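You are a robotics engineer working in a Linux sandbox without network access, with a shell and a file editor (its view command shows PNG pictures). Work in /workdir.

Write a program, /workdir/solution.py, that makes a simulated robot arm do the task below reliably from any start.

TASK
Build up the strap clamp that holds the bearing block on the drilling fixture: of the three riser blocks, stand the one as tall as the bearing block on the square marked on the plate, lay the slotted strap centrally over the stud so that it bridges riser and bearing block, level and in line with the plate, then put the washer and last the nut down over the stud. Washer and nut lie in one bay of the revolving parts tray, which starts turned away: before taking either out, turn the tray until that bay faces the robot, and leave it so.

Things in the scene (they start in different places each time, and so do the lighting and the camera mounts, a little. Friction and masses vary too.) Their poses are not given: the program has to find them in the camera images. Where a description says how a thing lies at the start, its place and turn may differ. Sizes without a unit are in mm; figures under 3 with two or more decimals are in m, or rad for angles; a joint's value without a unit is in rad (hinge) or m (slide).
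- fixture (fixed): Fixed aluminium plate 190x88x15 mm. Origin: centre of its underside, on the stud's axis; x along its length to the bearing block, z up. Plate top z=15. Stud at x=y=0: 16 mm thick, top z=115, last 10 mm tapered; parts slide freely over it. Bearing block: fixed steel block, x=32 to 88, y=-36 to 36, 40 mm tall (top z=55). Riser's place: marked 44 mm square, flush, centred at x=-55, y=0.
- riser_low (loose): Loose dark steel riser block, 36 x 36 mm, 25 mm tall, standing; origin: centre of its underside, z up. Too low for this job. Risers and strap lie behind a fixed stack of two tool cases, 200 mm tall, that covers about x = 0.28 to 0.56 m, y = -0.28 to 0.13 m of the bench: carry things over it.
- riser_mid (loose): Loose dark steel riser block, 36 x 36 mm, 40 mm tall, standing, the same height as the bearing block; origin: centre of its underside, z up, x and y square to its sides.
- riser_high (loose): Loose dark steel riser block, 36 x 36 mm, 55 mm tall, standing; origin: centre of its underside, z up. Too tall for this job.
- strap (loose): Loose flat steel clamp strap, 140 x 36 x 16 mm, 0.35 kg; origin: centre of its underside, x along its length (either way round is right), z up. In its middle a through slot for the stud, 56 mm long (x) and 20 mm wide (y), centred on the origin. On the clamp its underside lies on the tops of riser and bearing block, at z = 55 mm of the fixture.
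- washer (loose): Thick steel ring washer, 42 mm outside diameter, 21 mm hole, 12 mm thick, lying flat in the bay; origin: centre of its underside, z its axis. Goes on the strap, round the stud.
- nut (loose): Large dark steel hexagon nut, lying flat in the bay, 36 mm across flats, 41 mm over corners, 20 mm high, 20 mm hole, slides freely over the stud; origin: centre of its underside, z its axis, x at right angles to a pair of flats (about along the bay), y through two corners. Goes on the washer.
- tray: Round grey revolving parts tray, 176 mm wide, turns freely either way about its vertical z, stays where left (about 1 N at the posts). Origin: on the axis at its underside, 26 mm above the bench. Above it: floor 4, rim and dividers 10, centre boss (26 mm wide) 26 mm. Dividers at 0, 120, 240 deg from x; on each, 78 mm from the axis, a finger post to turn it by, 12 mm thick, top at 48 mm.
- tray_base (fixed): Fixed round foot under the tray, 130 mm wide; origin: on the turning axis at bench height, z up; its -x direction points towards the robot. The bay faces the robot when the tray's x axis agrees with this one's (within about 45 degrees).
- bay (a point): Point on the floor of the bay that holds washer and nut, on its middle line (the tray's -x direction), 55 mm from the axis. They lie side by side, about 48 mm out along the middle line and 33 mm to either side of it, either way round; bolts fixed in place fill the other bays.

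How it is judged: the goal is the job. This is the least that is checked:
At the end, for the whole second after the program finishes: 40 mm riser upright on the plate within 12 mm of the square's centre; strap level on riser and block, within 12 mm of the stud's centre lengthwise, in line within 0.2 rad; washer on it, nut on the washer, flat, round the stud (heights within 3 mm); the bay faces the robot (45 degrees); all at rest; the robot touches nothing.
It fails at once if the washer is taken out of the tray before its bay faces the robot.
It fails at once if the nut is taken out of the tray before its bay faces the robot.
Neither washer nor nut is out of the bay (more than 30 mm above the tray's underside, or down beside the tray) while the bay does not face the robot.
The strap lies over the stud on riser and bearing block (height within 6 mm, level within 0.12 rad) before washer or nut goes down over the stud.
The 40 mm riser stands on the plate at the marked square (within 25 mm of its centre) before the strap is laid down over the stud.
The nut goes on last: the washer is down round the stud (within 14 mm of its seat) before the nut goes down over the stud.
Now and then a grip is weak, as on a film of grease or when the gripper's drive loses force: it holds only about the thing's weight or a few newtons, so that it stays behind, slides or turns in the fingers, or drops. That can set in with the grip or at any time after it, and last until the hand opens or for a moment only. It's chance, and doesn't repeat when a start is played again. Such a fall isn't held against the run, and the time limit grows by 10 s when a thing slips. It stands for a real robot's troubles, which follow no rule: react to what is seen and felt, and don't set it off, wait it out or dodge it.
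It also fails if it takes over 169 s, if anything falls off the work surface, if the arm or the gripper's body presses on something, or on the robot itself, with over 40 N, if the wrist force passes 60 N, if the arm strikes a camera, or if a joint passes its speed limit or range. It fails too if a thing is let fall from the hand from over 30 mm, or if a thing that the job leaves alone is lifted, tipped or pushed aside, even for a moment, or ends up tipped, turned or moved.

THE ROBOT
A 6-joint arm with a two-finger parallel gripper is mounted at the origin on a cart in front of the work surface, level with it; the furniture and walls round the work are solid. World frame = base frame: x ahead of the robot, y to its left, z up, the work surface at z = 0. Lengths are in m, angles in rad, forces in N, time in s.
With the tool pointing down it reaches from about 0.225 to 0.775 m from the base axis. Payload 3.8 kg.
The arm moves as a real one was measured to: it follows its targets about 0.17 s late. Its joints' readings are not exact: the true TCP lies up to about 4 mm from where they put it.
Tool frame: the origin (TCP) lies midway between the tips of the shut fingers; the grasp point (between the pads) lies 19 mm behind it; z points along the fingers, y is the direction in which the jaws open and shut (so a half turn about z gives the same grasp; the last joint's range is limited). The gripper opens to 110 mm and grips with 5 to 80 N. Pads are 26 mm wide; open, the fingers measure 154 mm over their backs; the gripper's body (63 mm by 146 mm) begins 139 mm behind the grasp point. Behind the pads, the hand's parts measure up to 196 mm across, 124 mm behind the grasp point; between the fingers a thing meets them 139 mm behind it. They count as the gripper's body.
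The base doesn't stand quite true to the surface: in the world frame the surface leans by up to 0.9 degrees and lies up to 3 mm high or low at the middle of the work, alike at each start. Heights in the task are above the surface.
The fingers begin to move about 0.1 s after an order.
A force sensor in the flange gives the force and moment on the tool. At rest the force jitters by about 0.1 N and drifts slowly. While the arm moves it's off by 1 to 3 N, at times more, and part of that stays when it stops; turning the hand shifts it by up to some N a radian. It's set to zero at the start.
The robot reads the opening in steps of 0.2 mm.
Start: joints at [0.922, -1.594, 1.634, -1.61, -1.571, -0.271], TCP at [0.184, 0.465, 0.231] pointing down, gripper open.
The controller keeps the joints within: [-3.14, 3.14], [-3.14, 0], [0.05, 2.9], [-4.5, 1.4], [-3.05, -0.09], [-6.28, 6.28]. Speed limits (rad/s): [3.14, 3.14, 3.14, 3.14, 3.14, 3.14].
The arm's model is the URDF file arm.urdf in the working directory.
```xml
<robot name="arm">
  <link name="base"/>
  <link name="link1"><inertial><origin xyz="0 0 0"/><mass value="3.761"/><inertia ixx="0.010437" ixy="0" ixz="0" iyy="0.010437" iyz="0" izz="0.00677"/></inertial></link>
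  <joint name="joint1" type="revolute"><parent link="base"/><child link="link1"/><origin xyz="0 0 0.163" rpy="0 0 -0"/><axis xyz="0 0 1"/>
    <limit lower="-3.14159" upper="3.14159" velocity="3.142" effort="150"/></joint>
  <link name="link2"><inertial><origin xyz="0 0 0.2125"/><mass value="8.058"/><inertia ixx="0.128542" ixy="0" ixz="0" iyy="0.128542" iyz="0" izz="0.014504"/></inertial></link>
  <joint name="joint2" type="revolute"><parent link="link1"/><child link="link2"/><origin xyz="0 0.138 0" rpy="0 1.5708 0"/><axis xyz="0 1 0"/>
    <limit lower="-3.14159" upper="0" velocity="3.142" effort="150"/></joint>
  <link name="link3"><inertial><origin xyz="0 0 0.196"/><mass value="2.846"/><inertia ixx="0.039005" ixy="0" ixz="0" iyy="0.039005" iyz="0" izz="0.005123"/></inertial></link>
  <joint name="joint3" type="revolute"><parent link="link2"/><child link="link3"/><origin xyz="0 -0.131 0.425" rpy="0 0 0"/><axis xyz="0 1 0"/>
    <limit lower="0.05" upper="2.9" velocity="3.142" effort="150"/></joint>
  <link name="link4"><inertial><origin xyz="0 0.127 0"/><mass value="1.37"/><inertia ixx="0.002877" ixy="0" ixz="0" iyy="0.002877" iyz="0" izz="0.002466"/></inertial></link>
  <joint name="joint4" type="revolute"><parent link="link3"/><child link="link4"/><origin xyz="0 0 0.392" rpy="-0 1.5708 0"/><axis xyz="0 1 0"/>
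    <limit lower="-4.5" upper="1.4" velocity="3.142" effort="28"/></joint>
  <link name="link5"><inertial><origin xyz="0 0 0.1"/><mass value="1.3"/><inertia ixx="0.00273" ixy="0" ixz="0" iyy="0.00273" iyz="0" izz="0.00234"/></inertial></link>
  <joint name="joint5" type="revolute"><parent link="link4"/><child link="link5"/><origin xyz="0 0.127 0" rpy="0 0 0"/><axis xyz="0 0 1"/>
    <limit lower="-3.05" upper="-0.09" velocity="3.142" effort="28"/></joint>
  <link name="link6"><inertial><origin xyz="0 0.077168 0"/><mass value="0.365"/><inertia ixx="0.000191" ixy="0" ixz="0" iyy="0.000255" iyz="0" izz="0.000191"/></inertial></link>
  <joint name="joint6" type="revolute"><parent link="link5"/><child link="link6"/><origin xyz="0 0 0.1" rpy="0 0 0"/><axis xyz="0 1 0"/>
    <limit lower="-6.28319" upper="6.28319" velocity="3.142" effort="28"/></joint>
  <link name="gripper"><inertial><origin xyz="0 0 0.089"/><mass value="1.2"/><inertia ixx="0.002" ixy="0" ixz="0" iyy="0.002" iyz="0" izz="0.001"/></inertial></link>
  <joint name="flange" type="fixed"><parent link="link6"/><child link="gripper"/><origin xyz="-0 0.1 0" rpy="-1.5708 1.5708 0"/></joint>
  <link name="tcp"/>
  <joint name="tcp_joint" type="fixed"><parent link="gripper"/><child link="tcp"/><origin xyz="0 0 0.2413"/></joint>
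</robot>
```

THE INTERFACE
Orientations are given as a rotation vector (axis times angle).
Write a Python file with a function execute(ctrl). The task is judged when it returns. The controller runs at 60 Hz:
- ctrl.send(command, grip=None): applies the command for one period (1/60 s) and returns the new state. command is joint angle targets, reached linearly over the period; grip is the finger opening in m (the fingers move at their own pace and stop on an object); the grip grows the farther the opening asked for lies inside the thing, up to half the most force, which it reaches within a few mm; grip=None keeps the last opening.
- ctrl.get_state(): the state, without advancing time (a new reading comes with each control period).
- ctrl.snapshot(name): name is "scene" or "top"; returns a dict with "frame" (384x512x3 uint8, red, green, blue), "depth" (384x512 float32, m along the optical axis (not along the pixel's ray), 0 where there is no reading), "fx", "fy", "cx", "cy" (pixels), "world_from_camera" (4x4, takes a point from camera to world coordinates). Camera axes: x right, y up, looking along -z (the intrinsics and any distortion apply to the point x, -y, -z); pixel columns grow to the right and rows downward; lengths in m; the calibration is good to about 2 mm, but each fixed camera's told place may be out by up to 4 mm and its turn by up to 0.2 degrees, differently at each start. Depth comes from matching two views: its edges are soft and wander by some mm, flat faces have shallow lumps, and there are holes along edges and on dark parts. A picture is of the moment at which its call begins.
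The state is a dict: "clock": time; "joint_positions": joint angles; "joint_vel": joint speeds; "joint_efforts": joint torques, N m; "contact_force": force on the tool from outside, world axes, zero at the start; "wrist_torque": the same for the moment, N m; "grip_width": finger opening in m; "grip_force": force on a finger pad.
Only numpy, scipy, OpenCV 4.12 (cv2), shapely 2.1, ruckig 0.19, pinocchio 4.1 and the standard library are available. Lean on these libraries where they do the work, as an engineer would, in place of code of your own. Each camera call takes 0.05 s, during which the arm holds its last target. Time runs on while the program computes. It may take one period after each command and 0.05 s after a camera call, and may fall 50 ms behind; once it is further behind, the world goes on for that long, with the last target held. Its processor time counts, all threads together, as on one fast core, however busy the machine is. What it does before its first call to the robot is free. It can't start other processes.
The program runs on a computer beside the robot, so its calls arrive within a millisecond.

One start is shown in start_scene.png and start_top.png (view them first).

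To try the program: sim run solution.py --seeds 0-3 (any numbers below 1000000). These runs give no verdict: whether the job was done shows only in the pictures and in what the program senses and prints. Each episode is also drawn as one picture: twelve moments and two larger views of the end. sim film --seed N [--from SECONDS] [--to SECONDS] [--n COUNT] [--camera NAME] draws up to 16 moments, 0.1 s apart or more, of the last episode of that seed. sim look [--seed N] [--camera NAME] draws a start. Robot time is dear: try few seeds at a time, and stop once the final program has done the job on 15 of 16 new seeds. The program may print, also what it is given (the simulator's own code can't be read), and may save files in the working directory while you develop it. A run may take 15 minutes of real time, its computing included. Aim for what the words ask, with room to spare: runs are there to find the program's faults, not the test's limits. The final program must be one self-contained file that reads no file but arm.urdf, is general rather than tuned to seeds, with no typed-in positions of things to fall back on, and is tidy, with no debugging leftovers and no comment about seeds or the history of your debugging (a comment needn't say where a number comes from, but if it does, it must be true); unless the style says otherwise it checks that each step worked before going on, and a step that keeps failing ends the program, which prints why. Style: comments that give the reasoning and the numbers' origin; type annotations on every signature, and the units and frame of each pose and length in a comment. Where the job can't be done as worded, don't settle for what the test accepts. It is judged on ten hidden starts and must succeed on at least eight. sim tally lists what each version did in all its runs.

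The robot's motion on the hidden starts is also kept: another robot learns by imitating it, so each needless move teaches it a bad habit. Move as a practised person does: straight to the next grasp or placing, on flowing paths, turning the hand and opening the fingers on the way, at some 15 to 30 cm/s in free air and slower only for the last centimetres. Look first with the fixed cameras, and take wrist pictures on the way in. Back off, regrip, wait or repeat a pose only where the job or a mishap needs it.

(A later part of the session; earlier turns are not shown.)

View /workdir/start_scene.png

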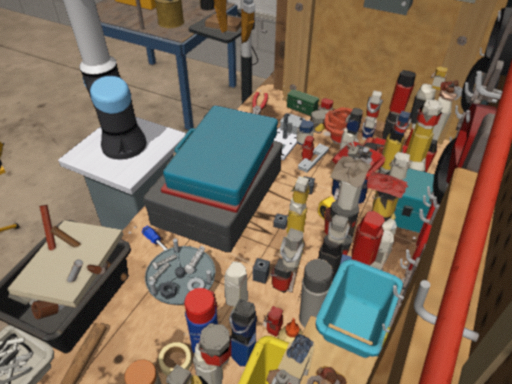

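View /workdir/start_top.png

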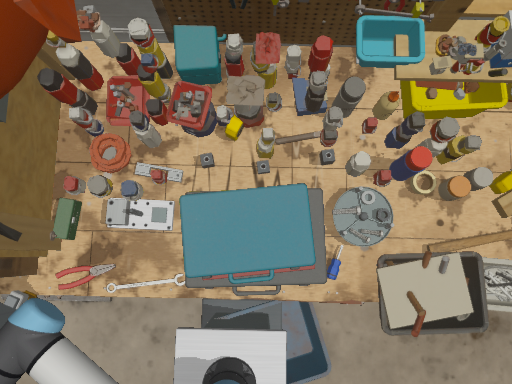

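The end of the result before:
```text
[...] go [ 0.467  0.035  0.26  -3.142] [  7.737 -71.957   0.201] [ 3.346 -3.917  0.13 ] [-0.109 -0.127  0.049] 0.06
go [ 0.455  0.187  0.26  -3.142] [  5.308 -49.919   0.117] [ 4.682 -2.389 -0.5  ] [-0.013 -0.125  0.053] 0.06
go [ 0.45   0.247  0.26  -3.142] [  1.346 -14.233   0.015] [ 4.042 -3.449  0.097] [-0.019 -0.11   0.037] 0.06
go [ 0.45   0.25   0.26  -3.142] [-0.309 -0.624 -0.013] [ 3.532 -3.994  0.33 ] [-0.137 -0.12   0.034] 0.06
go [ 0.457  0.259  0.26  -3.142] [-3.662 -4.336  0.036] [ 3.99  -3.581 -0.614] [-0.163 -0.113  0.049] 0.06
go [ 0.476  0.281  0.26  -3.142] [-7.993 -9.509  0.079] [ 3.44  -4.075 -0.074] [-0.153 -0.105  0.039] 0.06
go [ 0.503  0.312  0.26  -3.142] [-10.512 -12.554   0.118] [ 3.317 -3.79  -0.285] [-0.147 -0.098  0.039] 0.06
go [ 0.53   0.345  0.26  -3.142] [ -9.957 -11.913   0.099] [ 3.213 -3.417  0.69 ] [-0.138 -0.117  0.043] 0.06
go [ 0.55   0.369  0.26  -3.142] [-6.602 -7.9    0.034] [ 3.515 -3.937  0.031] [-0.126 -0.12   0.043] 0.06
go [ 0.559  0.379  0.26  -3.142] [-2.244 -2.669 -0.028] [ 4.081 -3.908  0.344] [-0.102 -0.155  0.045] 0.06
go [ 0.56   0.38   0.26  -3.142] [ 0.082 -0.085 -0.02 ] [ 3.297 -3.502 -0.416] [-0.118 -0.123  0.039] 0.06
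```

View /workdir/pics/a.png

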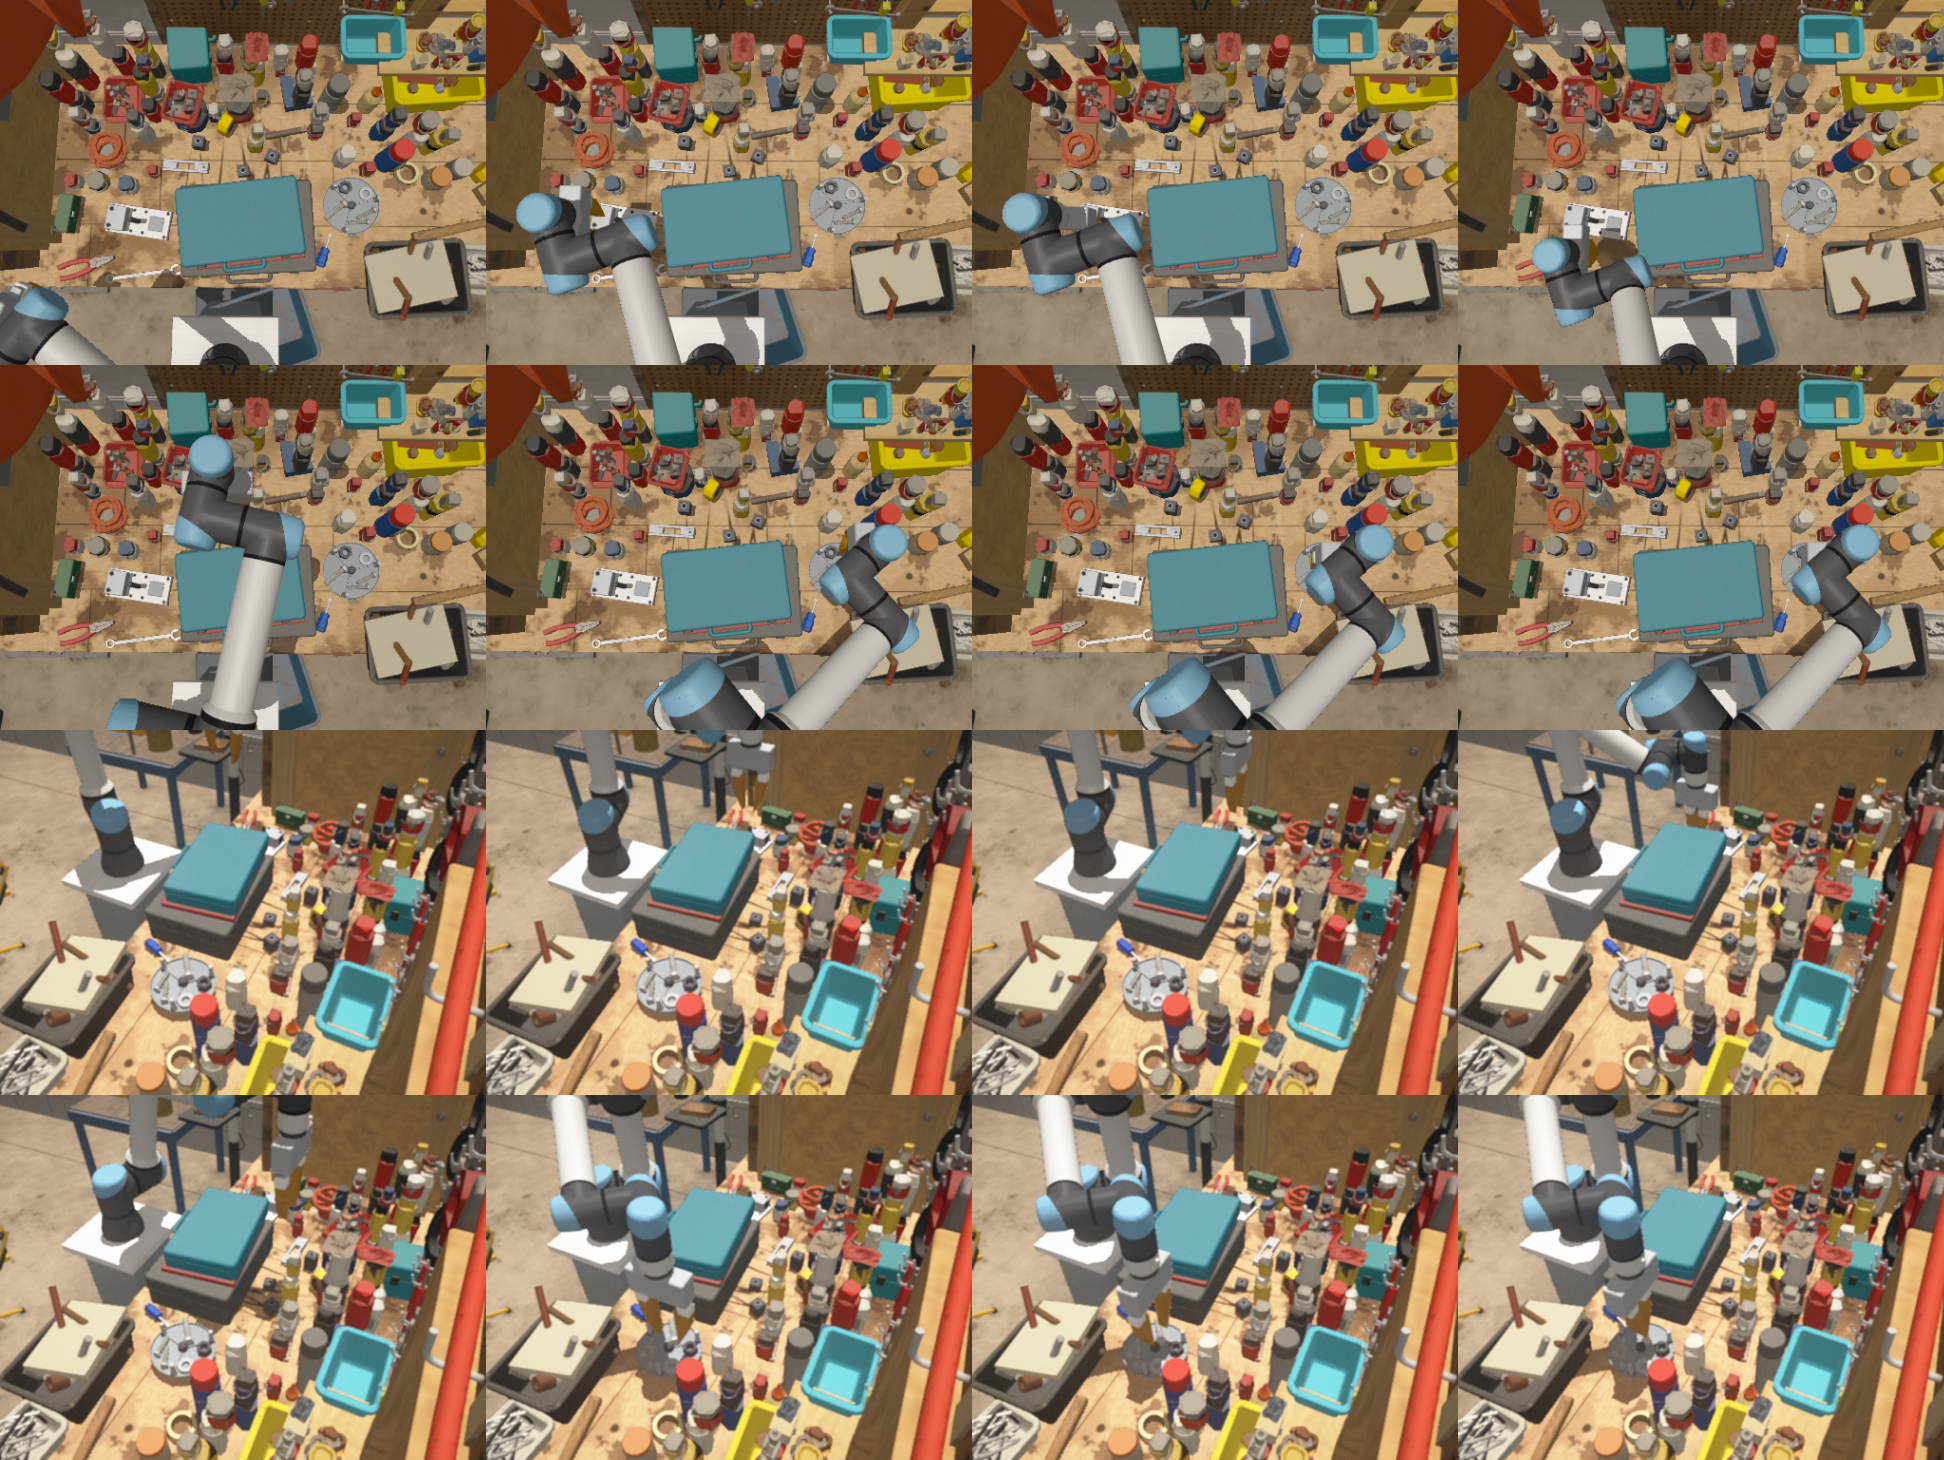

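```bash
cd /workdir; cat > dev/v5.py <<'E'
import pickle,cv2,numpy as np
T=[]
for i in range(12):
    st,o=pickle.load(open(f'data/s{i}.pkl','rb'))
    T.append(cv2.resize(o[0]['top']['frame'][168:262,322:412,::-1],None,fx=5.3,fy=5.3,interpolation=cv2.INTER_NEAREST))
cv2.imwrite('pics/a.png',np.vstack([np.hstack(T[i:i+4]) for i in range(0,12,4)]))
log,pics=pickle.load(open('data/e1.pkl','rb'))
f=lambda k,a,b:cv2.resize(cv2.convertScaleAbs(pics[k][2]['frame'][a:a+130,b:b+90,::-1],alpha=1.4),None,fx=5.3,fy=5.3,interpolation=cv2.INTER_CUBIC)
cv2.imwrite('pics/b.png',np.hstack([f(1,0,235),f(5,170,140),f(6,170,140),f(7,170,140)]))
E
python dev/v5.py
```

View /workdir/pics/a.png

View /workdir/pics/b.png

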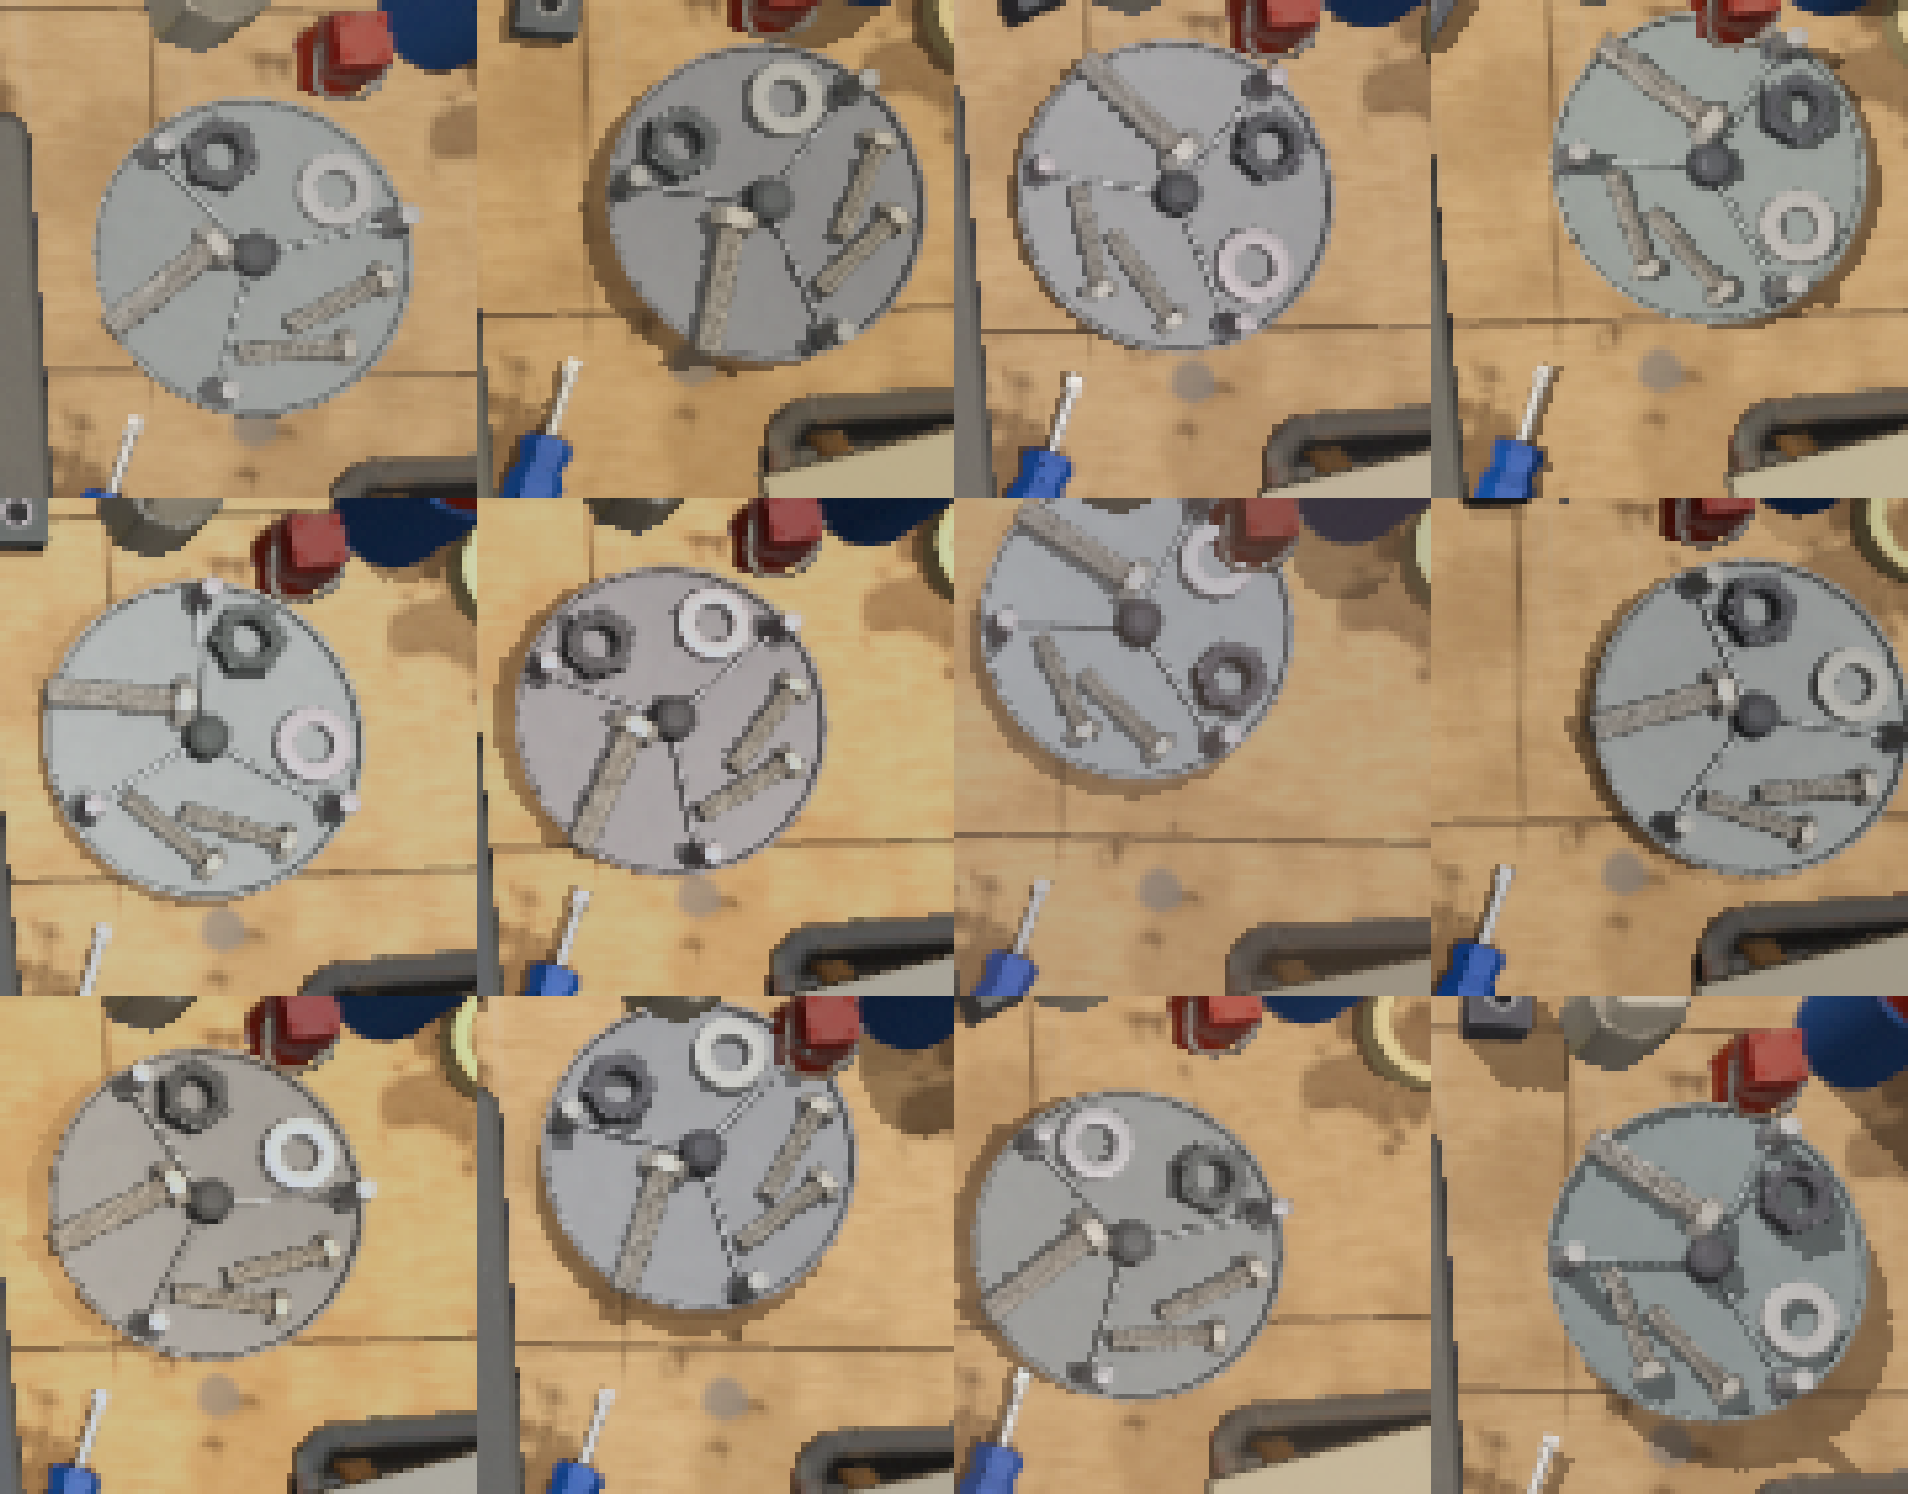

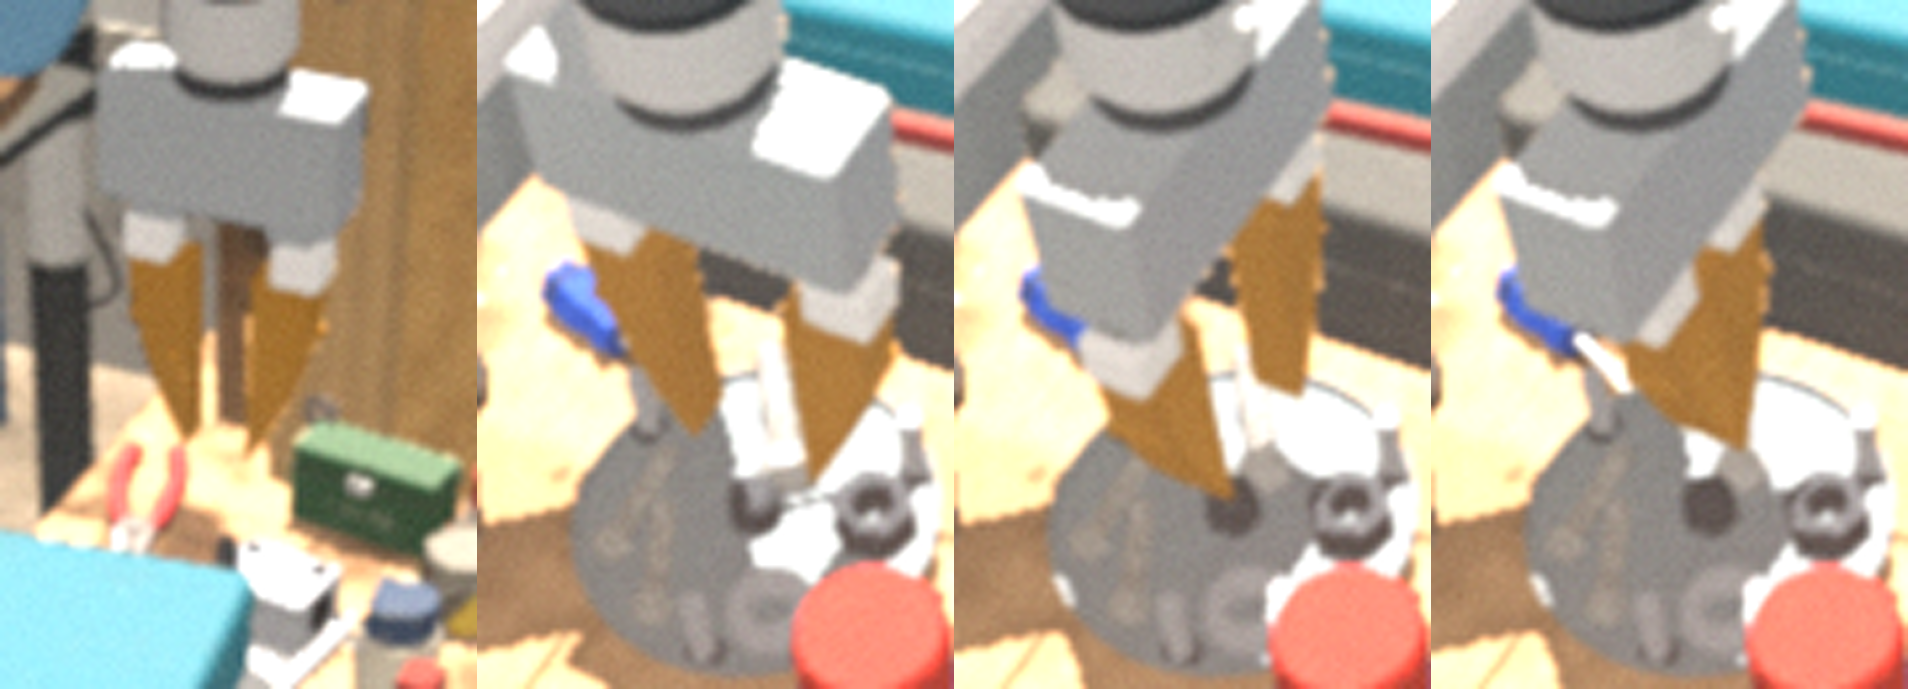

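```bash
cd /workdir; cat > dev/p0.py <<'E'
import pickle,cv2,numpy as np
from scipy.optimize import minimize
def proj(s,P):
    T=s['world_from_camera'];c=(P-T[:3,3])@T[:3,:3]
    return (s['cx']+s['fx']*c[...,0]/-c[...,2]).astype('f4'),(s['cy']+s['fy']*c[...,1]/c[...,2]).astype('f4')
def patch(s,img,p,z,w,h,r=.001):
    a,b=np.meshgrid(np.arange(-w,w+r/2,r),np.arange(h,-h-r/2,-r));c,sn=np.cos(p[2]),np.sin(p[2])
    P=np.stack([p[0]+c*a-sn*b,p[1]+sn*a+c*b,0*a+z-.005*p[1]],-1)
    return cv2.remap(img,*proj(s,P),cv2.INTER_LINEAR),a,b
A=[];B=[]
for i,p in {0:(.43,.31,1.45),2:(.46,.3,1.57),3:(.41,.35,1.5),4:(.42,.32,1.5),7:(.47,.33,1.55),8:(.4,.35,1.65),10:(.46,.3,1.5),11:(.43,.3,1.4)}.items():
    s=pickle.load(open(f'data/s{i}.pkl','rb'))[1][0]['top'];g=s['frame'][...,2].astype('f4');g=cv2.GaussianBlur(g,(0,0),.6)
    def cost(p):
        im,a,b=patch(s,g,p,.015,.1,.06,.002)
        side=(a<0)&(a>-.09);w=np.tanh((.044-abs(b))/.002)*(abs(abs(b)-.044)<.008)*side+np.tanh((a+.095)/.002)*(abs(a+.095)<.008)*(abs(b)<.04)
        return -((im-im[w!=0].mean())*w).sum()
    st=min(([p[0]+dx,p[1]+dy,p[2]+da] for dx in np.arange(-.03,.031,.006) for dy in np.arange(-.03,.031,.006) for da in(-.1,0,.1)),key=cost)
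    p=minimize(cost,st,method='Nelder-Mead',options=dict(initial_simplex=np.array(st)+np.vstack([np.zeros(3),np.diag([.003,.003,.03])]))).x
    print(i,p)
    A.append(patch(s,s['frame'],p,.015,.11,.06,.00025)[0]);B.append(patch(s,s['frame'],p,.055,.11,.06,.00025)[0])
o=[]
for X in(A,B):
    m=np.mean(X,0).astype('u1')[...,::-1].copy()
    m[:,40::40][::4]=(0,0,255);m[::40][:,::4]=(0,0,255);o.append(m)
cv2.imwrite('pics/a.png',cv2.resize(np.vstack(o),None,fx=1.5,fy=1.5))
T=[]
for i in range(12):
    st,o=pickle.load(open(f'data/s{i}.pkl','rb'))
    T.append(cv2.resize(o[0]['top']['frame'][128:194,125:365,::-1],None,fx=4,fy=4,interpolation=cv2.INTER_NEAREST))
cv2.imwrite('pics/b.png',np.vstack([np.hstack(T[i:i+2]) for i in range(0,12,2)]))
E
python dev/p0.py
```

View /workdir/pics/a.png

View /workdir/pics/b.png

```text
0 [0.43770786 0.2713827  1.42305175]
2 [0.45775533 0.28979123 1.59052533]
3 [0.42380398 0.32107832 1.44255619]
4 [0.4237196  0.30616207 1.43805722]
7 [0.45102268 0.30388225 1.49623285]
8 [0.41180951 0.34069245 1.65370846]
10 [0.44935451 0.29750577 1.45610431]
11 [0.42368211 0.26587756 1.43136704]
```

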